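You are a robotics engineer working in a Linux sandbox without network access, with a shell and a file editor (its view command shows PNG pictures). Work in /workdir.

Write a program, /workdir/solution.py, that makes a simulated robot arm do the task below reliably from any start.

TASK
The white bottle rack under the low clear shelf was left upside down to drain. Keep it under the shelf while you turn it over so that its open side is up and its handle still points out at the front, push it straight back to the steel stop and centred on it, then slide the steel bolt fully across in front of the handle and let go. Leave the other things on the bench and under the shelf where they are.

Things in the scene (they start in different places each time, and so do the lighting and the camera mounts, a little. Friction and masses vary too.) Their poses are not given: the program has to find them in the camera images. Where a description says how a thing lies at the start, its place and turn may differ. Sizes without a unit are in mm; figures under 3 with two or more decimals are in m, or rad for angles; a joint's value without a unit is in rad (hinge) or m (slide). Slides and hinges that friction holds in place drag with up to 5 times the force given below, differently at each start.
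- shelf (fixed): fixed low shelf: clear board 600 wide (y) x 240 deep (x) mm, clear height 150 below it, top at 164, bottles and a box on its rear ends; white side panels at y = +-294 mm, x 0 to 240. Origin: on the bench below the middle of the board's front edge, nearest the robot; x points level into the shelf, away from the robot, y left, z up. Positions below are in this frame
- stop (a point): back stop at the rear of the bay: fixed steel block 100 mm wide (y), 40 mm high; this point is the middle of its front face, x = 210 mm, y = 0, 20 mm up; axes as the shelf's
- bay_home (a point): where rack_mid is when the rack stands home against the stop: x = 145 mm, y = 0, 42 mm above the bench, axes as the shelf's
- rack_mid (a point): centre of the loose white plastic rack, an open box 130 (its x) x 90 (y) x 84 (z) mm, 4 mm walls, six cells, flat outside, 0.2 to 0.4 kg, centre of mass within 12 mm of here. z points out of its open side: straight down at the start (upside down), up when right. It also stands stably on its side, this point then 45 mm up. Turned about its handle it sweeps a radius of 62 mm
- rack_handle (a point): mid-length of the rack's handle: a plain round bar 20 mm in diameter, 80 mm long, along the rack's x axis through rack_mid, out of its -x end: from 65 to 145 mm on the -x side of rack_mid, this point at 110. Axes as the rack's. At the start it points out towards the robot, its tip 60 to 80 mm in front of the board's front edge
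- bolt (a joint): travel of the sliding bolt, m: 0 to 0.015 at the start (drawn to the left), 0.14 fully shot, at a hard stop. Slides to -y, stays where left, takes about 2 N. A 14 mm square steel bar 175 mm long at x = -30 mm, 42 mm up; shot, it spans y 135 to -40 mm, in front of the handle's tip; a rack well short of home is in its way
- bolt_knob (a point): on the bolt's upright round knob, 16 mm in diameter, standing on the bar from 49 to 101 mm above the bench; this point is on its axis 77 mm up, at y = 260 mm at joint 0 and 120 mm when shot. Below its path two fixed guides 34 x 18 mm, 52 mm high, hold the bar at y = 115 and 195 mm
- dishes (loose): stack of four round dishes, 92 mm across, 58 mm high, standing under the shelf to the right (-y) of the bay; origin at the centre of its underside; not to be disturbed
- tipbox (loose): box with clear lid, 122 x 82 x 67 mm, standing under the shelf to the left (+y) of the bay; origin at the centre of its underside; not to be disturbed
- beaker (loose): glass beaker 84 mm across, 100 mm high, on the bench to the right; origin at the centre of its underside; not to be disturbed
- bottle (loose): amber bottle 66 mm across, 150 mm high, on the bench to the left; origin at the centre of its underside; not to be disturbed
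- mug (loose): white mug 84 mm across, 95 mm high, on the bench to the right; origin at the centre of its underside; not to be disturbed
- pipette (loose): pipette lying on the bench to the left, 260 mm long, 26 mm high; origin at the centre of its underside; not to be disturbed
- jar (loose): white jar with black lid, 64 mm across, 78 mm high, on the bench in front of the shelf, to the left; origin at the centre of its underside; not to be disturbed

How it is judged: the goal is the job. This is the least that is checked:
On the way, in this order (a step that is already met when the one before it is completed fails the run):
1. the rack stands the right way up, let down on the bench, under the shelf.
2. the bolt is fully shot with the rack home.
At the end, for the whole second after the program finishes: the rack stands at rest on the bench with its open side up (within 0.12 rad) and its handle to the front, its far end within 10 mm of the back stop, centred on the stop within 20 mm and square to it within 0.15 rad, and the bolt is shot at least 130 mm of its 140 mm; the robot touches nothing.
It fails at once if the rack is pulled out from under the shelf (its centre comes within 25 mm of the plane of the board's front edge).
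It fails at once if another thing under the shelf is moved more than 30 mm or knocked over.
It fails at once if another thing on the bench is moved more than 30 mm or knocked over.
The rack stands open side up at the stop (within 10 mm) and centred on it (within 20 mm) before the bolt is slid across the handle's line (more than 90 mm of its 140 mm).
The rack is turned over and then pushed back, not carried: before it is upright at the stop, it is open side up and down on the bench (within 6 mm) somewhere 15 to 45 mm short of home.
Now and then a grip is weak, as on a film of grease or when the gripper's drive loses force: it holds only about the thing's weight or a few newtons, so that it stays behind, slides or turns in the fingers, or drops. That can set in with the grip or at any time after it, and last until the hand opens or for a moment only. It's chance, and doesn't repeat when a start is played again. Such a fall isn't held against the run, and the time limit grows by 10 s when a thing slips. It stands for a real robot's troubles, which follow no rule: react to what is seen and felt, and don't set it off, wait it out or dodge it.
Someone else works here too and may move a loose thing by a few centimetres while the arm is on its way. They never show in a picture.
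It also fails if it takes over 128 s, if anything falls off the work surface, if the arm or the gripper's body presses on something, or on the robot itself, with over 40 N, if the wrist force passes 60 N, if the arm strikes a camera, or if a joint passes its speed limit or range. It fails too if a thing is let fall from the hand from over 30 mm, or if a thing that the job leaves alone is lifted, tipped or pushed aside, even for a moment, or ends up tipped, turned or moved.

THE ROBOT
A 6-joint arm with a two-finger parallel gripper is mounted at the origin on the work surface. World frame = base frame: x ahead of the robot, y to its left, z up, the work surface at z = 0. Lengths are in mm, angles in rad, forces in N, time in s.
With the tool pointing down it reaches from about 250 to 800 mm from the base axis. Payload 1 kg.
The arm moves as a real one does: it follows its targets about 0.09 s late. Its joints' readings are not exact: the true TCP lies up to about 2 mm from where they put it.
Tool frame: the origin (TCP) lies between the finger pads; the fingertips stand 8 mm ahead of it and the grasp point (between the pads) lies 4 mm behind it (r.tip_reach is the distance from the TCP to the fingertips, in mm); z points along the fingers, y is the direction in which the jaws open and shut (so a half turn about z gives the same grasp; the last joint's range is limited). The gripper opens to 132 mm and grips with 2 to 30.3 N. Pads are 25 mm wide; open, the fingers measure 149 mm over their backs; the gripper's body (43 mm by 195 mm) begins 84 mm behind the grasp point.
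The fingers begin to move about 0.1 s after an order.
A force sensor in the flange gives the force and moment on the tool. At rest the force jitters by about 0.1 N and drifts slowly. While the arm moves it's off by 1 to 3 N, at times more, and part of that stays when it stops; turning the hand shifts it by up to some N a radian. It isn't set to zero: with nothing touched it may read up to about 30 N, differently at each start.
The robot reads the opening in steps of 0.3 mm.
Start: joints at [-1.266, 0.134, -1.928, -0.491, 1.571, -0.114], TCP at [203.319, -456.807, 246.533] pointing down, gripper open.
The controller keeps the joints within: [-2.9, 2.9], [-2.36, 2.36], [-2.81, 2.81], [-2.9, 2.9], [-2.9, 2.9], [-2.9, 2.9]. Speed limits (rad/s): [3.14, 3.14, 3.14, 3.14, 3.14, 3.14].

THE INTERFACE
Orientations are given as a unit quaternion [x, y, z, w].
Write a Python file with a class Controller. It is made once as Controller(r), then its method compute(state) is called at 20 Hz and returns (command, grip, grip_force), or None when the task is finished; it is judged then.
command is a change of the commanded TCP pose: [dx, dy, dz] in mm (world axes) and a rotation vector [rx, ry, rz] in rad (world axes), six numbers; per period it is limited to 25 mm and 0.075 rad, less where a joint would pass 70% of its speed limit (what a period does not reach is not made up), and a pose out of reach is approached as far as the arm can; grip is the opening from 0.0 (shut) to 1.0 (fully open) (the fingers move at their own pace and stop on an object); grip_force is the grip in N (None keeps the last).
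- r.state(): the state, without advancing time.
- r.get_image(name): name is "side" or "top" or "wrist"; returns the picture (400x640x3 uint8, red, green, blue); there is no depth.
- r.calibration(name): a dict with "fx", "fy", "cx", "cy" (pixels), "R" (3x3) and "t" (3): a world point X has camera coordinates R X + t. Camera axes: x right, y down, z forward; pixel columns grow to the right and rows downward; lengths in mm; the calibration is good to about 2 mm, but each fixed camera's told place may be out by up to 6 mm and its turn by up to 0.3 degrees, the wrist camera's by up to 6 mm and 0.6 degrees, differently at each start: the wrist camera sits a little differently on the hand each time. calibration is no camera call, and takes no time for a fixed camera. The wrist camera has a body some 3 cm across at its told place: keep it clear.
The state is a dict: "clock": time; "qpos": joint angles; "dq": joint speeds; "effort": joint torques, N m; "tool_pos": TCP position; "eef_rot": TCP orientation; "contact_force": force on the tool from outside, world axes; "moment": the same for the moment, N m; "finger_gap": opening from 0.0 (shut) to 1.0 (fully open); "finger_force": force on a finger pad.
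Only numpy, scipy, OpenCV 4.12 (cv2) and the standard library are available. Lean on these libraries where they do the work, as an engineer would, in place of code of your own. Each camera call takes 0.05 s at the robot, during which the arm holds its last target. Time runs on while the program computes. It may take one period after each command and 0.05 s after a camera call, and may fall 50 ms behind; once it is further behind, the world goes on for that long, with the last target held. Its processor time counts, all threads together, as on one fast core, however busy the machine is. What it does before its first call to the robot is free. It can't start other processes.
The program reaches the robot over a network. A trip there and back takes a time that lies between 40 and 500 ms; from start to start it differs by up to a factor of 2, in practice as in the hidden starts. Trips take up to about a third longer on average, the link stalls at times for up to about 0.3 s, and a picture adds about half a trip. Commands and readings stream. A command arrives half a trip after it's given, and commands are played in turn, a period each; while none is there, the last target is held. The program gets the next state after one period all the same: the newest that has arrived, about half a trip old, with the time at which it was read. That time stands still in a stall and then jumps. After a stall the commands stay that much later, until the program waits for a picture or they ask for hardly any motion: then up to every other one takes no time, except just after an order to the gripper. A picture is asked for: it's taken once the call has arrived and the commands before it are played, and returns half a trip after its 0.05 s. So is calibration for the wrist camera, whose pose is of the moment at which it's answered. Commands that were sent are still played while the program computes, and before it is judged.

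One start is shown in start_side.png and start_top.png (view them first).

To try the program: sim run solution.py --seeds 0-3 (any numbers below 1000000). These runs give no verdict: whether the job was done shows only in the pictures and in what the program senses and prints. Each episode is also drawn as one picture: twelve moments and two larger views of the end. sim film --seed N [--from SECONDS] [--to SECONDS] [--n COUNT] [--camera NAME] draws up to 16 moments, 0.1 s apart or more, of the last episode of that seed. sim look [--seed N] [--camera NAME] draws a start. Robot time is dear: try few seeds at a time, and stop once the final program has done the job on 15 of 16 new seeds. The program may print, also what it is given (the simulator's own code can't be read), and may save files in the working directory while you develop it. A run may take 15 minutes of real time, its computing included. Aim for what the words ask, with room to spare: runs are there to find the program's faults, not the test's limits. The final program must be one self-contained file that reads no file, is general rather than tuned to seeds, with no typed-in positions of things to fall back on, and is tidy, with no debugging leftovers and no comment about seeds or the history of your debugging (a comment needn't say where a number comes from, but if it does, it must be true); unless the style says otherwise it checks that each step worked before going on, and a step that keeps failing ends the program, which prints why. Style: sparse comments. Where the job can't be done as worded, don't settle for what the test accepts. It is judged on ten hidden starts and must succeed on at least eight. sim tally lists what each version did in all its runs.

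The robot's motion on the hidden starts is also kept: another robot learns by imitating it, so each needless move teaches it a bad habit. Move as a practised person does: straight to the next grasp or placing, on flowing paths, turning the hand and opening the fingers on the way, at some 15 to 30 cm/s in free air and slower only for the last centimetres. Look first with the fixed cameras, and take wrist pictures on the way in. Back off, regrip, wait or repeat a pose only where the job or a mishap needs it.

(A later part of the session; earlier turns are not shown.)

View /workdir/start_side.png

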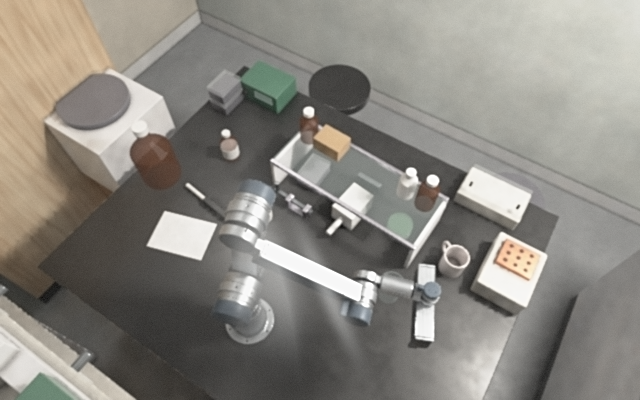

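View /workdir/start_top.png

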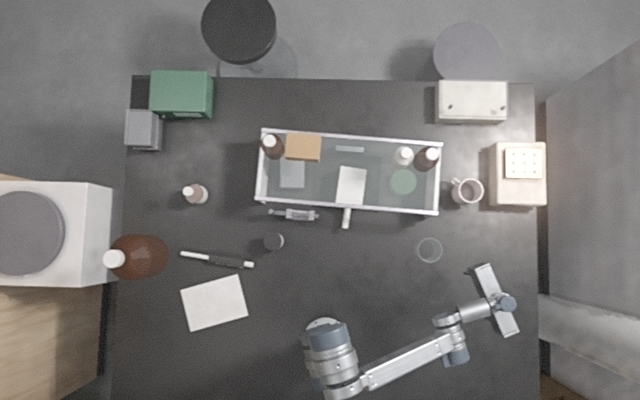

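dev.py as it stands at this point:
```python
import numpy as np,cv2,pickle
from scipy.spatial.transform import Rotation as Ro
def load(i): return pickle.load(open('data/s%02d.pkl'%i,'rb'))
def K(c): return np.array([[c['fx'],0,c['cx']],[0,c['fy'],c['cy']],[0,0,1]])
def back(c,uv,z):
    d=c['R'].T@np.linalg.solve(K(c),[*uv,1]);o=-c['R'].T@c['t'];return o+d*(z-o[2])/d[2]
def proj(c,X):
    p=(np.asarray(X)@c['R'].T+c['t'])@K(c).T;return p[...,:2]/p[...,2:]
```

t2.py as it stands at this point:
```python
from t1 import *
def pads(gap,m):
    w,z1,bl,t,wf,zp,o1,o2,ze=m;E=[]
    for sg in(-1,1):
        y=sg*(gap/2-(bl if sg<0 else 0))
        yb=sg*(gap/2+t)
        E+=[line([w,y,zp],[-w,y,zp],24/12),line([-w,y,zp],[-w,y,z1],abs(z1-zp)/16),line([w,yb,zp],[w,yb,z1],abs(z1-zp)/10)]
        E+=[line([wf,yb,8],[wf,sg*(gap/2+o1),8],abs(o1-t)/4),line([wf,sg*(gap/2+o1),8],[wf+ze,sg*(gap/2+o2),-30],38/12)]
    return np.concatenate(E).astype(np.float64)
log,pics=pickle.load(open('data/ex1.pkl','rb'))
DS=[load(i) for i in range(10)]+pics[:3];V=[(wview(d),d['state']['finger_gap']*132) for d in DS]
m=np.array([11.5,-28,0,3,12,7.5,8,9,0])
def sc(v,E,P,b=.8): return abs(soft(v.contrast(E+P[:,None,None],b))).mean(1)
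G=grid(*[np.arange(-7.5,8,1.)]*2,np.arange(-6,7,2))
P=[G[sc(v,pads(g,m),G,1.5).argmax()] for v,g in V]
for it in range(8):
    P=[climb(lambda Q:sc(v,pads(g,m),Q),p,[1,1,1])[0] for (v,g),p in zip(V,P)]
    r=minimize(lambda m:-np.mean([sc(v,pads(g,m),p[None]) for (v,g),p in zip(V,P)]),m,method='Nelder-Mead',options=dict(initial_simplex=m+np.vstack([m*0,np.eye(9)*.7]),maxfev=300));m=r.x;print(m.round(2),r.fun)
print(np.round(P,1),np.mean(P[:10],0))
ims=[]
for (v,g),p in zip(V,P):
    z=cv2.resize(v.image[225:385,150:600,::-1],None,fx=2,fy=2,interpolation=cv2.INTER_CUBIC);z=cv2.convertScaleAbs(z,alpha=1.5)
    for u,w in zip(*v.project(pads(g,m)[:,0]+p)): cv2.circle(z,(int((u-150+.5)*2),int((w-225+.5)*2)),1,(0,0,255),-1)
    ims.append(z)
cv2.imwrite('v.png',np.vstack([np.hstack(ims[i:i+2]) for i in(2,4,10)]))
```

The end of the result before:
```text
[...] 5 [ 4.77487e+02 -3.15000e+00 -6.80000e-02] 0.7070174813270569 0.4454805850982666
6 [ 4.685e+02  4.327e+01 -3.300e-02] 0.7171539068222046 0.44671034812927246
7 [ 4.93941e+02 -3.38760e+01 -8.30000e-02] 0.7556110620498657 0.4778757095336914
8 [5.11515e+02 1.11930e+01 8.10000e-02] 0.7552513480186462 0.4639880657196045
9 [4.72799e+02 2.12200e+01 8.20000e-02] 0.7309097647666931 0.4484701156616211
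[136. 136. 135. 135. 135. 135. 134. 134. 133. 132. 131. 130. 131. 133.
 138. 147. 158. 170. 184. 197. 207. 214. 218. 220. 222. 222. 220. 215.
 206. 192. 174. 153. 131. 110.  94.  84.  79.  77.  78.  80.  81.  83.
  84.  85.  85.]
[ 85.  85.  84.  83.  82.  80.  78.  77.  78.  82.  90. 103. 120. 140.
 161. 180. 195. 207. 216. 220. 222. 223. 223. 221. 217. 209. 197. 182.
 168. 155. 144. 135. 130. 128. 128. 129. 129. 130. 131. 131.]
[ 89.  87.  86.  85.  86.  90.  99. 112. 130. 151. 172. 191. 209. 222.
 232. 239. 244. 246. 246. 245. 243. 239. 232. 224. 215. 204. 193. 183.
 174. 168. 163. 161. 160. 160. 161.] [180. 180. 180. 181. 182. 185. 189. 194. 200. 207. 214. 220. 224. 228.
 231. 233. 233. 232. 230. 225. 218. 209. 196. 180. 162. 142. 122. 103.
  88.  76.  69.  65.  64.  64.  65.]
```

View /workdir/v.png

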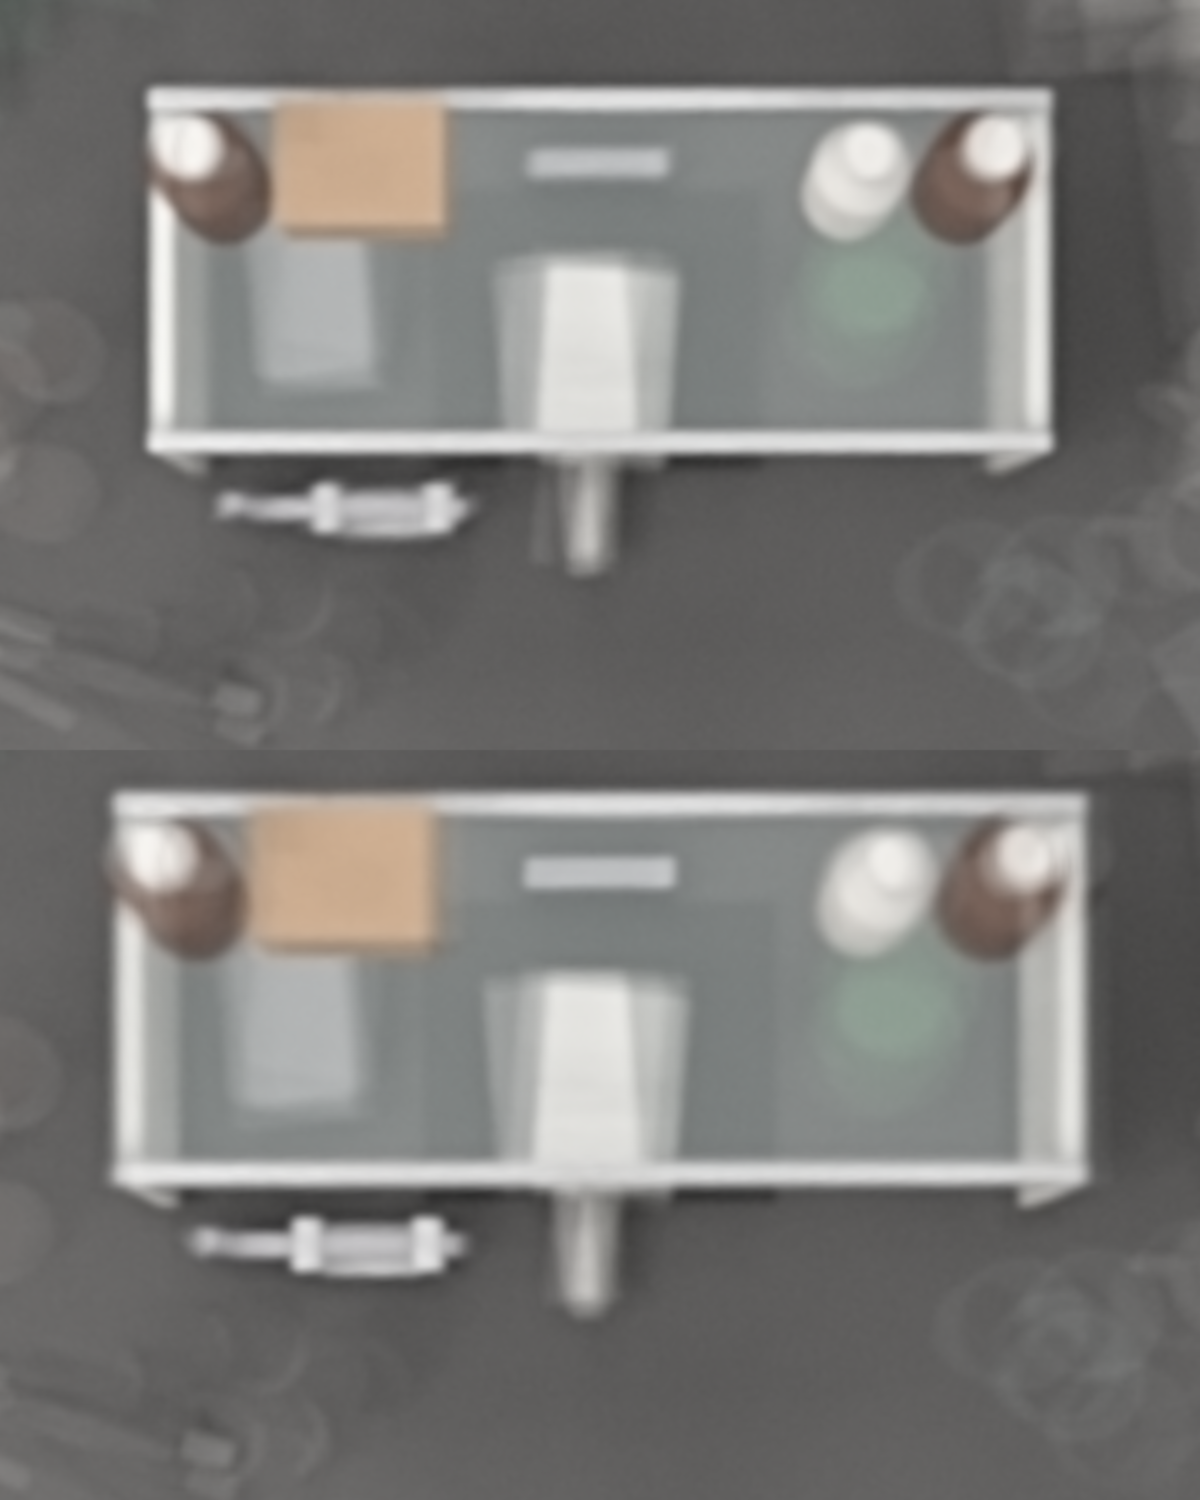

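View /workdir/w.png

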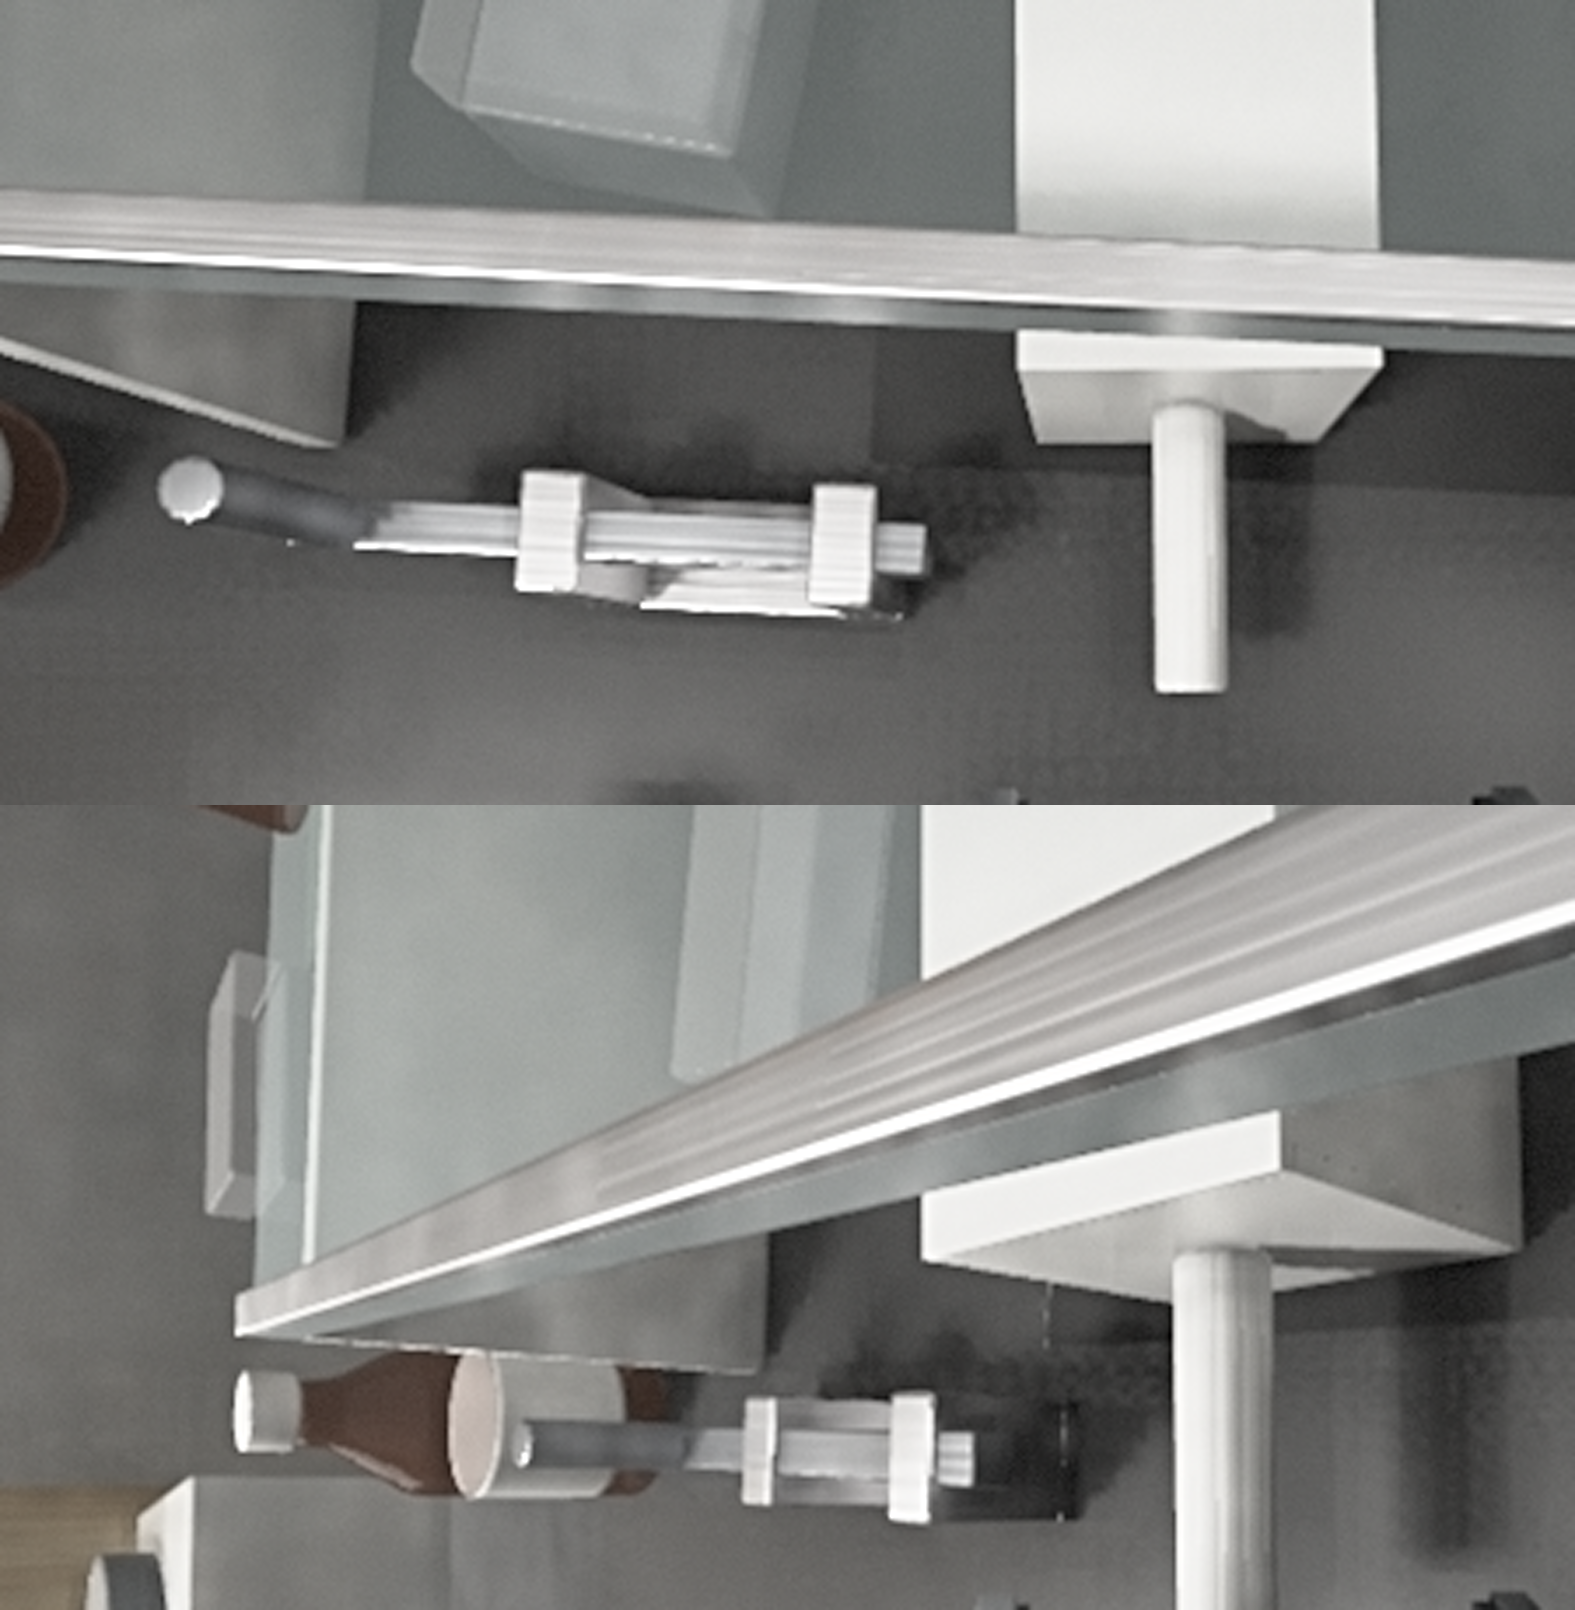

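```bash
cd /workdir; cat > solution.py <<'E'
"""Turn the rack over under the shelf, push it to the stop and shoot the bolt.

The hand is too wide to roll half a turn near the bench, so the rack is turned
about its handle in two quarter turns and rests on its side in between.

Lengths are in mm. Unless said otherwise, poses are in the shelf's frame: a
level pose is (x, y, yaw), a hand pose is (x, y, z, yaw, roll, pitch) of the
grasp point. Positive roll leans the hand to the right, positive pitch back.
"""
import itertools
from collections import namedtuple

import cv2
import numpy as np
from scipy.optimize import minimize
from scipy.spatial.transform import Rotation

PERIOD = 0.05
FULL_GAP, HANDLE_GAP, KNOB_GAP = 132, 44, 56
GRASP_DEPTH = 4
FIRM, LIGHT = 30, 11
FAST, MEDIUM, SLOW, CREEP = 280, 150, 60, 25
TURN_RATE = 1.1
FORCE_LIMIT = 32
LEAN, PITCH = np.radians(45), np.radians(30)
LEVERS = np.array([105, 112, 119, 126])
GOOD_ROOM, LEAST_ROOM = 12, 4
TRIES = 4

# Which way the rack's open side faces; a quarter turn from right to left adds one.
DOWN, RIGHT, UP, LEFT = range(4)
HOME = np.array([145.0, 0, 0])
KNOB_X, KNOB_Y, BOLT_TRAVEL = -30, 260, 140

Rack = namedtuple("Rack", "pose facing score")
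Turn = namedtuple("Turn", "way lever goal")


class Failure(Exception):
    pass


# ---------------------------------------------------------------- geometry

def grid(*axes):
    return np.array(list(itertools.product(*axes)), float)


def span(reach, step):
    n = int(reach / step)
    return np.arange(-n, n + 1) * step


def place(points, poses):
    """Points of a level frame, for each of its poses."""
    poses = np.asarray(poses, np.float32)
    shape = poses.shape[:-1] + (1,) * (points.ndim - 1)
    x, y, yaw = (poses[..., i].reshape(shape) for i in range(3))
    c, s = np.cos(yaw), np.sin(yaw)
    px, py, pz = np.moveaxis(points, -1, 0)
    return np.stack(np.broadcast_arrays(x + c * px - s * py, y + s * px + c * py, pz), -1)


def level_frame(pose):
    return Rotation.from_euler("z", pose[2]).as_matrix(), np.array([pose[0], pose[1], 0])


def into(points, pose):
    R, t = level_frame(pose)
    return (points - t) @ R


def hand_rotation(hand):
    return Rotation.from_euler("ZXY", hand[..., 3:] * [1, 1, -1]) * Rotation.from_euler("x", np.pi)


def backed_off(hand, distance):
    out = np.array(hand, float)
    out[..., :3] -= distance * hand_rotation(out).apply([0, 0, 1])
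    return out


def half_sizes(facing):
    """Half width and half height of the rack as it stands."""
    return (42, 45) if facing in (RIGHT, LEFT) else (45, 42)


def on_handle(pose, lever, z, roll):
    """Hand pose that holds the handle `lever` from the rack's centre."""
    x, y, yaw = np.moveaxis(np.asarray(pose, float), -1, 0)
    parts = x - lever * np.cos(yaw), y - lever * np.sin(yaw), z, yaw, roll, PITCH
    return np.stack(np.broadcast_arrays(*parts), -1)


def turn_path(rack, turn):
    """Hand poses of a quarter turn that keeps the rack's lower edge just off the bench."""
    wide, high = half_sizes(rack.facing)
    part = np.r_[0, np.linspace(0, 1, 9), 1]
    z = high * np.cos(part * np.pi / 2) + wide * np.sin(part * np.pi / 2)
    z[1:-1] += 9
    poses = rack.pose + np.outer(part, turn.goal - rack.pose)
    return on_handle(poses, turn.lever, z, turn.way * LEAN * (1 - 2 * part))


# ---------------------------------------------------------------- vision

class View:
    """A picture and its camera: a point X has camera coordinates R X + t."""

    def __init__(self, image, cal, R, t):
        self.image, self.cal, self.R, self.t = image, cal, R, t
        self.grey = cv2.cvtColor(image, cv2.COLOR_RGB2GRAY).astype(np.float32)
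        self.clear = np.ones_like(self.grey)
        self.slopes = {}

    def seen_from(self, R, t):
        """The same picture, for points given in a frame with pose R, t."""
        return View(self.image, self.cal, self.R @ R, self.R @ t + self.t)

    @property
    def eye(self):
        return -self.R.T @ self.t

    def project(self, points):
        p = points.reshape(-1, 3) @ self.R.T.astype(np.float32) + self.t.astype(np.float32)
        p = p.reshape(points.shape)
        c, depth = self.cal, np.maximum(p[..., 2], 1)
        return c["fx"] * p[..., 0] / depth + c["cx"], c["fy"] * p[..., 1] / depth + c["cy"]

    def sample(self, layer, u, v):
        maps = [np.asarray(a, np.float32).reshape(-1, u.shape[-1]) for a in (u, v)]
        return cv2.remap(layer, *maps, cv2.INTER_LINEAR).reshape(u.shape + layer.shape[2:])

    def hide(self, points):
        """Ignore the part of the picture that a convex thing covers."""
        points = points[points @ self.R[2] + self.t[2] > 5]
        hull = cv2.convexHull(np.stack(self.project(points), -1).astype(np.int32))
        cv2.fillConvexPoly(self.clear, hull, 0)
        self.slopes = {}

    def sees(self, edges):
        return self.sample(self.clear, *self.project(edges[..., 0, :]))

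    def contrast(self, edges, blur, half=30):
        """Strength (-1..1) of edge elements (..., 2, 3); positive if the right side is brighter."""
        if blur not in self.slopes:
            slope = np.dstack(np.gradient(cv2.GaussianBlur(self.grey, (0, 0), blur))[::-1])
            self.slopes[blur] = np.float32(slope * self.clear[..., None] * 2.5 * np.hypot(blur, 0.8))
        u, v = self.project(edges)
        du, dv = u[..., 1] - u[..., 0], v[..., 1] - v[..., 0]
        slope = self.sample(self.slopes[blur], u[..., 0], v[..., 0])
        step = (slope[..., 1] * du - slope[..., 0] * dv) / (np.hypot(du, dv) + 1e-6)
        return step / (np.abs(step) + half)


def line(a, b, step):
    a, b = np.array(a, float), np.array(b, float)
    length = np.linalg.norm(b - a)
    n = max(2, round(length / step))
    p = a + np.outer((np.arange(n) + 0.5) / n, b - a)
    return np.stack([p, p + (b - a) / length], 1).astype(np.float32)


def rectangle(x0, x1, y0, y1, z, step):
    """Edge elements that run clockwise seen from above, so that the inside is on their right."""
    corners = [(x0, y0, z), (x0, y1, z), (x1, y1, z), (x1, y0, z)]
    return np.concatenate([line(a, b, step) for a, b in zip(corners, corners[1:] + corners[:1])])


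def arc(radius, z, n, middle=0.0, reach=np.pi):
    a = middle - reach * (2 * (np.arange(n) + 0.5) / n - 1)
    a = np.stack([a, a - 0.02], 1)
    return np.stack([radius * np.cos(a), radius * np.sin(a), np.full_like(a, z)], -1).astype(np.float32)


def best_of(score, candidates):
    chunks = np.array_split(candidates, len(candidates) // 1000 + 1)
    return candidates[np.concatenate([score(c) for c in chunks]).argmax()]


def climb(score, start, steps):
    """Local maximum of score over the first len(steps) parameters."""
    n = len(steps)

    def full(p):
        return start + np.r_[p * steps, np.zeros(len(start) - n)]

    fit = minimize(lambda p: -score(full(p)[None])[0], np.zeros(n), method="Nelder-Mead",
                   options=dict(initial_simplex=np.eye(n + 1, n, -1), xatol=0.1, fatol=1e-3, maxfev=80))
    return full(fit.x), -fit.fun


def finger_edges(gap):
    edges = []
    for side in (-1, 1):
        face, seam, back = side * (gap / 2 + np.array([0.2, 2.7, 7.7]))
        edges += [line([11.5, face, 7.7], [-11.5, face, 7.7], 2),
                  line([-11.5, face, 7.7], [-11.5, face, -36], 2.5),
                  line([11.5, seam, 7.7], [11.5, seam, -36], 4),
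                  line([12, seam, 8], [12, back, 8], 1.2),
                  line([12, back, 8], [12.4, back + side * 0.8, -30], 3.5)]
    return np.concatenate(edges)


def find_mount_error(shots):
    """Where the fingers appear less where they are, from (tool-frame view, gap) pairs."""
    models = [(view, finger_edges(gap)) for view, gap in shots]

    def score(shifts, blur):
        shifts = np.float32(shifts)[:, None, None]
        return sum(abs(view.contrast(edges + shifts, blur)).mean(1) for view, edges in models)

    start = best_of(lambda s: score(s, 1.5), grid(span(8, 1), span(8, 1), span(6, 2)))
    return climb(lambda s: score(s, 0.8), start, [1, 1, 1])[0]


def find_shelf(top):
    """World pose of the shelf by the outline of its board."""
    def score(edges, blur):
        return lambda poses: top.contrast(place(edges, poses), blur).mean(1)

    def outline(step):
        return np.concatenate([rectangle(0, 240, -300, 300, 164, step),
                               line([13, 280, 164], [13, -280, 164], step)[:, ::-1][:, ::-1]])

    poses = grid(np.arange(360, 660, 10), span(260, 12), span(0.42, 0.035))
    pose = best_of(score(rectangle(0, 240, -300, 300, 164, 45), 2), poses)
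    pose = best_of(score(outline(20), 1), pose + grid(span(12, 3), span(12, 3), span(0.03, 0.01)))
    return climb(score(outline(10), 0.7), pose, [2, 2, 0.005])


def find_shelf_error(wrist):
    """Pose of the shelf in its assumed frame, by the bolt's guides and the board's front rail."""
    guides = np.concatenate([rectangle(-47, -13, y - 9, y + 9, 52, 3) for y in (115, 195)])
    rail = np.concatenate([line([x, -150, z], [x, 200, z], 12) for x, z in ((12, 164), (0, 150))])

    def score(blur):
        return lambda poses: (abs(wrist.contrast(place(guides, poses), blur)).mean(1)
                              + abs(wrist.contrast(place(rail, poses), blur)).mean(1) / 2
                              - (poses[:, 2] / 0.04) ** 2)

    start = best_of(score(1.5), grid(span(21, 1.5), span(21, 1.5), span(0.008, 0.008)))
    return climb(score(0.8), start, [1, 1, 0.003])


def find_bolt(view, low, high):
    """Travel of the bolt by the top of its knob and the free part of its bar."""
    knob = arc(8, 101, 20) + np.float32([KNOB_X, KNOB_Y, 0])
    end = line([-23, 100, 49], [-37, 100, 49], 1.4)

    def score(travel):
        shift = np.float32(travel * [0, -1, 0])[:, None, None]
        return sum(abs(view.contrast(edges + shift, 1.2)).mean(1) for edges in (knob, end)) / 2

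    travel = best_of(score, np.arange(low, high, 0.5)[:, None])
    return travel[0], score(travel[None])[0]


def rack_edges(facing, eye):
    """The rack's outline against what is behind it, and its cells, as seen from `eye`."""
    wide, high = half_sizes(facing)
    half, mid = np.array([65, wide, high]), np.array([0, 0, high])
    eye, axes = eye - mid, np.eye(3)
    outline = []

    def add(a, b, step, inside):
        if np.cross(b - a, inside - a) @ (eye - a) > 0:
            a, b = b, a
        outline.append(line(a + mid, b + mid, step))

    for (i, j), si, sj in itertools.product(((0, 1), (0, 2), (1, 2)), (-1, 1), (-1, 1)):
        if (si * eye[i] > half[i]) != (sj * eye[j] > half[j]):
            centre, along = half * (si * axes[i] + sj * axes[j]), half * axes[3 - i - j]
            add(centre - along, centre + along, 7, np.zeros(3))
    towards = eye * [0, 1, 1] / np.hypot(*eye[1:])
    across, tip = np.cross(axes[0], towards), -145 * axes[0]
    for side in (-10, 10):
        add(tip + side * across, -72 * axes[0] + side * across, 5, -100 * axes[0])
    rim = towards * (-10 if eye[0] < tip[0] else 10)
    add(tip - 7 * across + 0.85 * rim, tip + 7 * across + 0.85 * rim, 1.5, -100 * axes[0])

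    normal = np.array([[0, 0, -1], [0, -1, 0], [0, 0, 1], [0, 1, 0]])[facing]
    cells = []
    if (eye - 42 * normal) @ normal > 0.25 * np.linalg.norm(eye):
        face, u, v = mid + 42 * normal, axes[0], np.cross(axes[0], normal)
        cells = [line(face - 59 * u + y * v, face + 59 * u + y * v, 6) for y in (-2, 2)]
        cells += [line(face + x * u - 39 * v, face + x * u + 39 * v, 6) for x in (-61, -23, -19, 19, 23)]
    return np.concatenate(outline), np.concatenate(cells) if cells else None


def find_rack(views, guess, reach, turn, facings):
    """Best fitting pose and facing within `reach` mm and `turn` rad of the guess."""
    def blur(view, size):
        return round(max(0.8, size * view.cal["fx"] / np.linalg.norm(view.eye - [0, 0, 45])), 1)

    def outline_score(facing, near, size, stride):
        models = [(view, rack_edges(facing, into(view.eye, near))[0][::stride]) for view in views]
        counts = [max(view.sees(place(edges, near)).sum(), 30 / stride) for view, edges in models]

        def score(poses):
            steps = (view.contrast(place(edges, poses), blur(view, size)) for view, edges in models)
            return sum(np.maximum(s, -0.4 * s).sum(1) / n for s, n in zip(steps, counts)) / len(views)
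        return score

    def cell_score(facing, pose):
        votes = [0.0]
        for view in views:
            cells = rack_edges(facing, into(view.eye, pose))[1]
            if cells is not None:
                cells = place(cells, pose)
                seen = view.sees(cells) > 0.99
                if seen.sum() > 10:
                    votes.append(abs(view.contrast(cells, 1.0, 10))[seen].mean() - 0.2)
        return sum(votes)

    # The search turns the rack about the root of its handle, the part that is seen best.
    offsets = grid(span(reach, 4), span(reach, 4), span(turn, 0.05))
    offsets[:, 1] += 65 * offsets[:, 2]
    rough = best_of(outline_score(facings[0], guess, 2.5, 2), guess + offsets)
    nearby = rough + grid(span(6, 2), span(8, 2), span(0.06, 0.02))
    fits = []
    for facing in facings:
        pose = best_of(outline_score(facing, rough, 1.2, 1), nearby)
        pose, score = climb(outline_score(facing, pose, 0.6, 1), pose, [1, 1, 0.01])
        fits.append((score + cell_score(facing, pose), Rack(pose, facing, score)))
    return max(fits, key=lambda fit: fit[0])[1]


def find_cylinder(views, radius, rims, xs, ys):
    """Place of an upright cylinder by its rims (their heights, top first) and its sides."""
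    def edges(view, near):
        dx, dy = view.eye[:2] - near[:2]
        bearing, distance = np.arctan2(dy, dx), np.hypot(dx, dy)
        reach = np.arccos(min(radius / distance, 1))
        parts = [arc(radius, rims[0], 24)] + [arc(radius, z, 12, bearing, reach) for z in rims[1:]]
        return np.concatenate(parts)

    def score(near, blur):
        models = [(view, edges(view, near)) for view in views]
        return lambda poses: np.mean([abs(view.contrast(place(e, poses), blur, 20)).mean(1)
                                      for view, e in models], 0)

    poses = grid(np.arange(*xs, 3), np.arange(*ys, 3), [0])
    pose = best_of(score(poses.mean(0), 1.2), poses)
    return climb(score(pose, 0.8), pose, [1.5, 1.5])


def find_tipbox(top):
    edges = rectangle(-61, 61, -41, 41, 67, 10)
    poses = grid(np.arange(60, 181, 4), np.arange(105, 245, 4), span(0.4, 0.08))
    pose = best_of(lambda p: top.contrast(place(edges, p), 1.2, 15).mean(1), poses)
    return climb(lambda p: top.contrast(place(edges, p), 0.8, 15).mean(1), pose, [2, 2, 0.03])


# ---------------------------------------------------------------- planning

def box_distance(points, low, high):
    beyond = np.maximum(np.subtract(low, points), np.subtract(points, high))
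    return np.linalg.norm(np.maximum(beyond, 0), axis=-1) + np.minimum(beyond.max(-1), 0)


def cylinder_distance(points, centre, radius, height):
    out = np.hypot(points[..., 0] - centre[0], points[..., 1] - centre[1]) - radius
    up = points[..., 2] - height
    return np.hypot(np.maximum(out, 0), np.maximum(up, 0)) + np.minimum(np.maximum(out, up), 0)


class Scene:
    """What stands around the bay, and turns that keep clear of it."""

    BODY = np.vstack([grid([-21.5, 0, 21.5], [-97.5, 97.5], np.linspace(-158, -84, 7)),
                      grid([-21.5, 21.5], np.linspace(-80, 80, 9), [-158, -84])])
    SWEEP = grid(np.linspace(-65, 65, 9), [-62, 62], [45])
    FIXED = [((0, -300, 150), (240, 300, 164)), ((-47, 106, 0), (-13, 204, 52)),
             ((-37, 85, 35), (-23, 275, 49)), ((-38, 237, 49), (-22, 268, 101))]
    RESTS = grid([68, 58, 50], span(60, 10), span(0.45, 0.075))
    EFFORT = abs(RESTS - [68, 0, 0]) @ [0.5, 1, 130]

    def __init__(self, camera, cylinders, dishes, tipbox):
        self.camera, self.cylinders, self.dishes, self.tipbox = camera, cylinders, dishes, tipbox

    def hand_room(self, hands):
        flat = hands.reshape(-1, 6)
        points = np.vstack([self.BODY, self.camera]) @ hand_rotation(flat).as_matrix().transpose(0, 2, 1)
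        points += flat[:, None, :3]
        room = np.min([box_distance(points, *box) for box in self.FIXED]
                      + [cylinder_distance(points, *c) for c in self.cylinders], 0)
        room[:, -1] -= 22
        return room.min(1).reshape(hands.shape[:-1])

    def rack_room(self, poses):
        points = place(self.SWEEP, poses)
        return np.minimum(cylinder_distance(points, self.dishes, 46, 58),
                          box_distance(into(points, self.tipbox), (-61, -41, 0), (61, 41, 67))).min(-1)

    def grasp(self, poses, z, roll):
        """Shortest lever with good room, failing that the roomiest, and its room."""
        room = self.hand_room(on_handle(np.asarray(poses)[..., None, :], LEVERS, z, roll))
        room = np.minimum(room, GOOD_ROOM)
        return LEVERS[room.argmax(-1)], room.max(-1)

    def ranked(self, room):
        cost = self.EFFORT + 12 * np.maximum(GOOD_ROOM - room, 0)
        return [(cost[i], self.RESTS[i]) for i in np.argsort(cost)[:12] if room[i] >= LEAST_ROOM]

    @staticmethod
    def ways(facing):
        return {DOWN: (1, -1), RIGHT: (1,), LEFT: (-1,)}[facing]

    def plan_turn(self, rack):
        """The next quarter turn, or None if the rack has to be shifted first."""
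        wide, high = half_sizes(rack.facing)
        best, least = None, np.inf
        for way in self.ways(rack.facing):
            lever, start_room = self.grasp(rack.pose, high, way * LEAN)
            extra = 12 * (GOOD_ROOM - start_room) + (5 if way < 0 else 0)
            if start_room < LEAST_ROOM or extra >= least:
                continue
            room = np.minimum(self.hand_room(on_handle(self.RESTS, lever, wide, -way * LEAN)),
                              self.rack_room(self.RESTS))
            if rack.facing == DOWN:
                room = np.minimum(room, self.grasp(self.RESTS, wide, way * LEAN)[1])
            for cost, goal in self.ranked(room):
                turn = Turn(way, lever, goal)
                path_room = min(self.hand_room(turn_path(rack, turn)).min(),
                                self.rack_room(np.linspace(rack.pose, goal, 5)[1:]).min())
                if path_room >= LEAST_ROOM:
                    if cost + extra < least:
                        best, least = turn, cost + extra
                    break
        return best

    def plan_shift(self, rack):
        """A place where there is room to turn the rack."""
        room = [self.grasp(self.RESTS, 42, roll)[1] for roll in (-LEAN, LEAN)]
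        places = self.ranked(np.min(room + [self.rack_room(self.RESTS)], 0))
        if not places:
            raise Failure("there is no room to turn the rack")
        return places[0][1]


# ---------------------------------------------------------------- control

class Controller:
    def __init__(self, r):
        self.r = r
        self.state = r.state()
        self.shelf = np.zeros(3)
        self.position, self.rotation = self.state["tool_pos"], Rotation.from_quat(self.state["eef_rot"])
        self.target = self.measured()
        self.gap, self.force = FULL_GAP, FIRM
        self.mount_error = None
        self.steps = self.job()

    def compute(self, state):
        self.state = state
        try:
            next(self.steps)
        except StopIteration:
            return None
        except Failure as failure:
            print("Stopped:", failure)
            return None
        position, rotation = self.tool_pose(self.target)
        command = np.r_[position - self.position, (rotation * self.rotation.inv()).as_rotvec()]
        self.position, self.rotation = position, rotation
        return command, self.gap / FULL_GAP, self.force

    def tool_pose(self, hand):
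        R, t = level_frame(self.shelf)
        return R @ backed_off(hand, -GRASP_DEPTH)[:3] + t, Rotation.from_matrix(R) * hand_rotation(hand)

    def hand_pose(self, position, rotation):
        turn = Rotation.from_euler("z", -self.shelf[2]) * rotation * Rotation.from_euler("x", np.pi)
        return backed_off(np.r_[into(position, self.shelf), turn.as_euler("ZXY") * [1, 1, -1]], GRASP_DEPTH)

    def measured(self):
        return self.hand_pose(self.state["tool_pos"], Rotation.from_quat(self.state["eef_rot"]))

    def set_shelf(self, pose):
        self.shelf = pose
        self.target = self.hand_pose(self.position, self.rotation)

    @property
    def opening(self):
        return self.state["finger_gap"] * FULL_GAP

    # ------------------------------------------------------------ motion

    def wait(self, seconds):
        for _ in range(round(seconds / PERIOD)):
            yield

    def move(self, *legs, stop=None):
        """Flow through (hand pose, speed) legs. False if `stop` or a collision ends it early."""
        poses, times = [self.target], [0.0]
        for pose, speed in legs:
            change = pose - poses[-1]
            times.append(times[-1] + max(np.linalg.norm(change[:3]) / speed,
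                                         np.linalg.norm(change[3:]) / TURN_RATE, 1e-3))
            poses.append(pose)
        window = np.hanning(11 if times[-1] > 0.3 else 5)[1:-1]
        ticks = np.arange(2 - len(window), np.ceil(times[-1] / PERIOD) + len(window)) * PERIOD
        path = np.stack([np.convolve(np.interp(ticks, times, values), window / window.sum(), "valid")
                         for values in np.transpose(poses)], 1)
        rest = self.state["contact_force"]
        for self.target in path:
            yield
            if np.linalg.norm(self.state["contact_force"] - rest) > FORCE_LIMIT:
                yield from self.relieve()
                return False
            if stop and stop():
                return False
        return True

    def relieve(self):
        """Take the target back to where the hand was when it met resistance."""
        for self.target in np.linspace(self.target, self.measured(), 5)[1:]:
            yield
        yield from self.wait(0.6)

    def grip(self, width, force):
        """Shut the fingers; true if they hold a thing of this width."""
        self.gap, self.force = 0, force
        recent = []
        for _ in range(50):
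            yield
            if not recent or self.state["clock"] > recent[-1][0]:
                recent = recent[-1:] + [(self.state["clock"], self.opening)]
                if self.opening < width + 3 and abs(recent[0][1] - self.opening) < 0.5:
                    break
        return abs(self.opening - width) < 3

    def release(self, gap):
        self.gap, self.force = max(gap, self.opening), FIRM
        yield from self.wait(0.3)

    # ------------------------------------------------------------ looking

    def top_view(self):
        cal = self.r.calibration("top")
        view = View(self.r.get_image("top"), cal, cal["R"], cal["t"])
        return view.seen_from(*level_frame(self.shelf_in_top))

    def tool_view(self):
        view = View(self.r.get_image("wrist"), *self.wrist_mount)
        self.state = self.r.state()
        return view

    def wrist_view(self, tool_view):
        """A picture taken at the present pose, in the shelf's frame."""
        hand = self.measured()
        R, tcp = hand_rotation(hand).as_matrix(), backed_off(hand, -GRASP_DEPTH)[:3]
        view = tool_view.seen_from(R.T, self.mount_error - R.T @ tcp)
        for side in (-1, 1):
            finger = grid([-14, 14], side * (self.opening / 2 + np.array([-1, 12])), [10, -90])
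            view.hide(finger @ R.T + tcp)
        return view

    @staticmethod
    def without_rail(view):
        view.hide(grid([-2, 15], np.linspace(-300, 300, 41), [148, 166]))
        return view

    def find_shelf(self):
        self.shelf_in_top = np.zeros(3)
        self.shelf_in_top, score = find_shelf(self.top_view())
        if score < 0.4:
            raise Failure("the shelf is not seen")
        self.set_shelf(self.shelf_in_top)
        cal = self.r.calibration("wrist")
        R = Rotation.from_quat(self.state["eef_rot"]).as_matrix()
        self.wrist_mount = cal, cal["R"] @ R, cal["R"] @ self.state["tool_pos"] + cal["t"]
        self.first_shot = self.tool_view(), self.opening

    def calibrate(self, tool_view):
        """Correct the wrist camera by the fingers, then the shelf's pose by the wrist camera."""
        self.mount_error = find_mount_error([self.first_shot, (tool_view, self.opening)])
        error, score = find_shelf_error(self.wrist_view(tool_view))
        if score < 0.4:
            raise Failure("the bolt's guides are not seen")
        R, t = level_frame(self.shelf)
        self.set_shelf(self.shelf + np.r_[R[:2, :2] @ error[:2], error[2]])

    def survey(self, *legs):
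        """Go to where the wrist camera overlooks the bay; find the rack and what stands around."""
        overlook = backed_off(np.array([-45, 0, 42, 0, 0.2, 0.4]), 125)
        yield from self.move(*legs, (overlook, FAST))
        top = self.top_view()
        tool_view = self.tool_view()
        if self.mount_error is None:
            self.calibrate(tool_view)
        wrist = self.without_rail(self.wrist_view(tool_view))
        top = self.without_rail(top)
        jar, jar_score = find_cylinder([top, wrist], 32, (78, 64, 0), (-230, -60), (70, 340))
        beaker, beaker_score = find_cylinder([top], 42, (100,), (-230, -30), (-420, -140))
        cylinders = [(jar, 33, 78)] * int(jar_score > 0.2) + [(beaker, 43, 100)] * int(beaker_score > 0.3)
        dishes = find_cylinder([top], 46, (58,), (45, 200), (-245, -105))[0]
        camera = tool_view.eye + [0, 0, GRASP_DEPTH]
        self.scene = Scene(camera, cylinders, dishes, find_tipbox(top)[0])
        rough = find_rack([top], np.array([90.0, 0, 0]), 70, 0.6, [DOWN])
        rack = find_rack([top, wrist], rough.pose, 8, 0.1, [DOWN, RIGHT, UP, LEFT])
        return rack if rack.score > 0.35 else None

    def look_again(self):
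        yield from self.release(HANDLE_GAP)
        legs = [(backed_off(self.target, 60), MEDIUM)] if self.target[2] < 110 else []
        self.gap = HANDLE_GAP
        return (yield from self.survey(*legs))

    def glance(self, pose, facing):
        """The rack, if a close look finds it near where it was put and facing as it should."""
        yield from self.wait(0.1)
        view = self.without_rail(self.wrist_view(self.tool_view()))
        rack = find_rack([view], pose, 16, 0.2, [facing, (facing + 1) % 4, (facing - 1) % 4])
        return rack if rack.score > 0.35 and rack.facing == facing else None

    # ------------------------------------------------------------ the job

    def take_handle(self, rack, hand):
        self.gap = HANDLE_GAP
        offset = into(self.target[:3], rack.pose) - [0, 0, hand[2]]
        if np.hypot(*offset[1:]) < 13:
            legs = [(hand, SLOW)]
        else:
            legs = [(backed_off(hand, 45), MEDIUM), (backed_off(hand, 15), MEDIUM), (hand, SLOW)]
            if self.target[2] < 110:
                legs.insert(0, (backed_off(self.target, 45), MEDIUM))
        return (yield from self.move(*legs)) and (yield from self.grip(20, FIRM))

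    def handle_lost(self):
        return self.opening < 12

    def quarter_turn(self, rack, turn):
        """Turn the rack, swing the open hand round the handle for the next grip and look."""
        path = turn_path(rack, turn)
        if not (yield from self.take_handle(rack, path[0])):
            return None
        legs = [(path[1], SLOW), *((hand, MEDIUM) for hand in path[2:-1]), (path[-1], CREEP)]
        if not (yield from self.move(*legs, stop=self.handle_lost)):
            return None
        yield from self.release(HANDLE_GAP)
        facing, z = (rack.facing + turn.way) % 4, path[-1, 2]
        roll = 0 if facing == UP else turn.way * LEAN
        lever = LEVERS[-1] if facing == UP else self.scene.grasp(turn.goal, z, roll)[0]
        if not (yield from self.move((on_handle(turn.goal, lever, z, roll), SLOW))):
            return None
        return (yield from self.glance(turn.goal, facing))

    def shift(self, rack):
        z, lever = half_sizes(rack.facing)[1], LEVERS[-1]
        goal = self.scene.plan_shift(rack)
        if not (yield from self.take_handle(rack, on_handle(rack.pose, lever, z, 0))):
            return None
        if not (yield from self.move((on_handle(goal, lever, z, 0), SLOW), stop=self.handle_lost)):
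            return None
        yield from self.release(HANDLE_GAP)
        return (yield from self.glance(goal, rack.facing))

    def push_home(self, rack):
        """Line the rack up on the bench and slide it to the stop, where a light grip gives way."""
        def hand(x):
            return on_handle([x, 0, 0], LEVERS[-1], 42, 0)

        def ease():
            if self.target[0] > hand(HOME[0] - 25)[0]:
                self.force = LIGHT
            return self.handle_lost()

        if not (yield from self.take_handle(rack, on_handle(rack.pose, LEVERS[-1], 42, 0))):
            return False
        legs = [(hand(min(rack.pose[0] + 10, HOME[0] - 20)), SLOW), (hand(HOME[0] - 10), 90),
                (hand(HOME[0] + 3), CREEP)]
        yield from self.move(*legs, stop=ease)
        yield from self.wait(0.1)
        yield from self.release(HANDLE_GAP)
        return True

    @staticmethod
    def is_home(rack):
        return (rack is not None and rack.facing == UP
                and bool((abs(rack.pose - HOME) < [6, 12, 0.09]).all()))

    @staticmethod
    def on_knob(travel):
        return np.array([KNOB_X, KNOB_Y - travel, 82, 0, 0, PITCH])

    def go_to_bolt(self):
        """Go above the knob, and from there check the rack."""
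        clear = backed_off(self.target, 85)
        yield from self.move((backed_off(self.target, 30), MEDIUM), (clear, FAST),
                             (backed_off(self.on_knob(10), 55), FAST))
        self.gap = KNOB_GAP
        rack = find_rack([self.without_rail(self.top_view())], HOME, 16, 0.2, [UP])
        return rack if rack.score > 0.35 else None

    def stand_rack_home(self, rack):
        tries = dict.fromkeys(("find the rack", "turn the rack on its side", "turn the rack upright",
                               "make room to turn the rack", "push the rack home"), 0)

        def attempt(step):
            tries[step] += 1
            if tries[step] > TRIES:
                raise Failure(f"could not {step} in {TRIES} tries")

        while True:
            if rack is None:
                attempt("find the rack")
                rack = yield from self.look_again()
            elif rack.facing == UP:
                attempt("push the rack home")
                pushed = yield from self.push_home(rack)
                if pushed and self.is_home((yield from self.go_to_bolt())):
                    return
                rack = None
            elif turn := self.scene.plan_turn(rack):
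                attempt("turn the rack on its side" if rack.facing == DOWN else "turn the rack upright")
                rack = yield from self.quarter_turn(rack, turn)
            else:
                attempt("make room to turn the rack")
                rack = yield from self.shift(rack)
            if rack is not None:
                tries["find the rack"] = 0

    def shoot_bolt(self):
        travel = 10
        for _ in range(TRIES):
            self.gap = KNOB_GAP
            hand = self.on_knob(travel)
            legs = (backed_off(hand, 55), MEDIUM), (backed_off(hand, 15), MEDIUM), (hand, SLOW)
            if (yield from self.move(*legs)) and (yield from self.grip(16, LIGHT)):
                yield from self.move((self.on_knob(BOLT_TRAVEL - 10), MEDIUM),
                                     (self.on_knob(BOLT_TRAVEL + 2), CREEP))
                yield from self.wait(0.1)
            yield from self.release(KNOB_GAP)
            yield from self.move((backed_off(self.target, 80), MEDIUM))
            yield from self.wait(0.1)
            travel, score = find_bolt(self.wrist_view(self.tool_view()), -3, BOLT_TRAVEL + 6)
            if travel > BOLT_TRAVEL - 4 and score > 0.25:
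                return
        raise Failure(f"could not shoot the bolt in {TRIES} tries")

    def job(self):
        self.find_shelf()
        self.gap = HANDLE_GAP
        rack = yield from self.survey()
        yield from self.stand_rack_home(rack)
        yield from self.shoot_bolt()
        print("Done: the rack stands open side up at the stop and the bolt is shot.")
E
sed -i 's/step)\[:, ::-1\]\[:, ::-1\]\])/step)])/' solution.py
cat > dbg_tail.py <<'E'

import pickle as _pk, time as _tm, glob as _gl
np.set_printoptions(precision=2,suppress=True,linewidth=160)
_REC={'calls':[],'log':[]}
_C=[None]
def _wrap(name):
    f=globals()[name]
    def g(*a):
        t=_tm.process_time();o=f(*a);t=_tm.process_time()-t
        def ser(x):
            if isinstance(x,View): return ('V',x.image,x.cal,x.R,x.t,x.clear>0)
            if isinstance(x,Rack): return tuple(x)
            if isinstance(x,(list,tuple)): return [ser(y) for y in x]
            return x
        _REC['calls'].append((name,ser(a),ser(o)))
        print('%5.1f'%_C[0].state['clock'],name,[np.round(x,3).tolist() for x in o],'cpu %.2f'%t);return o
    globals()[name]=g
for _n in 'find_mount_error find_shelf find_shelf_error find_bolt find_rack find_cylinder find_tipbox'.split(): _wrap(_n)
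_pt=Scene.plan_turn
def _pt2(s,r):
    t=_tm.process_time();o=_pt(s,r);print('      plan',o,o and s.hand_room(turn_path(r,o)).min().round(1),'cpu %.2f'%(_tm.process_time()-t));return o
Scene.plan_turn=_pt2
_Base=Controller
class Controller(_Base):
    def __init__(s,r): _C[0]=s;super().__init__(r)
    def move(s,*l,**k):
        f0=s.state['contact_force'];n=len(_REC['log']);t=s.state['clock']
        ok=yield from super().move(*l,**k)
        m=max([np.linalg.norm(x[3]['contact_force']-f0) for x in _REC['log'][n:]]+[0])
        if not ok or m>9: print('      move %.1f-%.1f'%(t,s.state['clock']),ok,s.target,'dF %.1f gap %.1f'%(m,s.opening))
        return ok
    def grip(s,*a):
        ok=yield from super().grip(*a)
        if not ok: print('      grip FAILED',s.opening)
        return ok
    def compute(s,st):
        _REC['log'].append((s.target.copy(),s.gap,s.force,st));o=super().compute(st)
        if o is None:
            _REC['shelf']=s.shelf;fn='/workdir/data/r%03d.pkl'%len(_gl.glob('/workdir/data/r*.pkl'));_pk.dump(_REC,open(fn,'wb'))
            Q=np.array([x[3]['qpos'] for x in _REC['log']]);print(fn,'q',Q.min(0),Q.max(0))
        return o
E
cat > mk.sh <<'E'
cat solution.py dbg_tail.py > dbg.py
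E
cat > t4.py <<'E'
from dev import *
from solution import *
import time
np.set_printoptions(precision=2,suppress=True,linewidth=160)
for i in range(10):
    im,c=load(i)['top'];v=View(im,c,c['R'],c['t']);t=time.time();p,s=find_shelf(v);t1=time.time()
    top=Controller.without_rail(v.seen_from(*level_frame(p)))
    r=find_rack([top],np.array([90.,0,0]),70,.6,[0]);t2=time.time()
    jar=find_cylinder([top],32,(78,64,0),(-230,-60),(70,340));b=find_cylinder([top],42,(100,),(-230,-30),(-420,-140));d=find_cylinder([top],46,(58,),(45,200),(-245,-105));tb=find_tipbox(top);t3=time.time()
    print(i,p,round(s,2),r.pose,round(r.score,2),*[np.r_[x[0],x[1]] for x in(jar,b,d,tb)],np.diff([t,t1,t2,t3]))
    S=Scene(np.array([82.4,-20,-143]),[(jar[0],33,78),(b[0],43,100)],d[0],tb[0]);t=time.time();print('   ',S.plan_turn(r),time.time()-t)
E
python3 t4.py
```

```text
0 [476.94  45.08  -0.15] 0.74 [80.28 25.86  0.05] 0.79 [-132.98  168.1     0.      0.47] [ -41.   -421.88    0.      0.6 ] [ 201.38 -244.7     0.      0.56] [141.67 189.99   0.02   0.49] [0.08 0.16 0.07]
    Turn(way=1, lever=np.int64(119), goal=array([58.  ,  0.  ,  0.22])) 0.10065913200378418
1 [ 460.57 -136.78   -0.12] 0.68 [74.41 14.88 -0.12] 0.77 [-134.65  278.33    0.      0.43] [ -84.54 -267.16    0.      0.7 ] [ 197.57 -200.48    0.      0.58] [125.5  201.85   0.03   0.62] [0.08 0.16 0.07]
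    Turn(way=1, lever=np.int64(105), goal=array([68.,  0.,  0.])) 0.0870969295501709
2 [491.04 -29.75   0.02] 0.68 [67.   -3.76 -0.08] 0.75 [-188.33  257.93    0.      0.45] [-116.73 -311.81    0.      0.68] [ 197.65 -191.57    0.      0.51] [125.31 199.19   0.19   0.57] [0.07 0.15 0.06]
    Turn(way=1, lever=np.int64(105), goal=array([68.,  0.,  0.])) 0.08473944664001465
3 [490.5   82.09   0.14] 0.7 [70.22 -3.11 -0.03] 0.77 [-79.91 123.78   0.     0.49] [ -39.08 -246.68    0.      0.21] [ 200.79 -184.17    0.      0.54] [120.39 204.54  -0.02   0.57] [0.07 0.15 0.06]
    Turn(way=1, lever=np.int64(105), goal=array([ 50.  , -10.  ,   0.22])) 0.08681869506835938
4 [531.06 -41.37  -0.13] 0.77 [74.96 -7.11 -0.06] 0.77 [-160.79  254.91    0.      0.57] [-105.17 -299.38    0.      0.62] [ 146.16 -190.41    0.      0.5 ] [125.92 203.53  -0.02   0.56] [0.07 0.15 0.07]
    Turn(way=1, lever=np.int64(105), goal=array([68.,  0.,  0.])) 0.08187127113342285
5 [476.9   -3.13  -0.07] 0.71 [66.36 -5.42 -0.09] 0.76 [-103.04  140.02    0.      0.44] [ -56.68 -386.4     0.      0.67] [ 196.85 -189.21    0.      0.55] [124.47 208.27   0.12   0.59] [0.07 0.16 0.07]
    Turn(way=1, lever=np.int64(105), goal=array([58. ,  0. ,  0.3])) 0.07943248748779297
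6 [468.17  42.74  -0.03] 0.71 [83.86  8.02 -0.05] 0.77 [-98.89 229.38   0.     0.5 ] [-107.72 -423.06    0.      0.29] [ 137.58 -204.76    0.      0.53] [108.12 208.18   0.11   0.67] [0.07 0.16 0.07]
    Turn(way=1, lever=np.int64(119), goal=array([68.,  0.,  0.])) 0.08574509620666504
7 [493.44 -32.96  -0.08] 0.75 [69.82 22.99  0.06] 0.76 [-223.7   300.68    0.      0.45] [ -78.8  -323.78    0.      0.68] [ 202.86 -190.29    0.      0.48] [122.53 195.85   0.02   0.55] [0.08 0.14 0.07]
    Turn(way=1, lever=np.int64(112), goal=array([68.,  0.,  0.])) 0.09198594093322754
8 [511.28  11.8    0.08] 0.75 [75.82 -7.26 -0.05] 0.74 [-155.7   213.45    0.      0.58] [-193.64 -412.03    0.      0.53] [ 194.03 -199.96    0.      0.49] [117.6  188.38  -0.02   0.56] [0.07 0.14 0.06]
    Turn(way=1, lever=np.int64(105), goal=array([68.,  0.,  0.])) 0.08116340637207031
9 [472.4   22.06   0.08] 0.72 [74.66 25.52  0.1 ] 0.74 [-67.54 224.35   0.     0.47] [ -52.21 -410.99    0.      0.74] [ 193.72 -188.55    0.      0.54] [101.39 204.54   0.08   0.54] [0.08 0.15 0.07]
    Turn(way=1, lever=np.int64(119), goal=array([68.,  0.,  0.])) 0.08459305763244629
```

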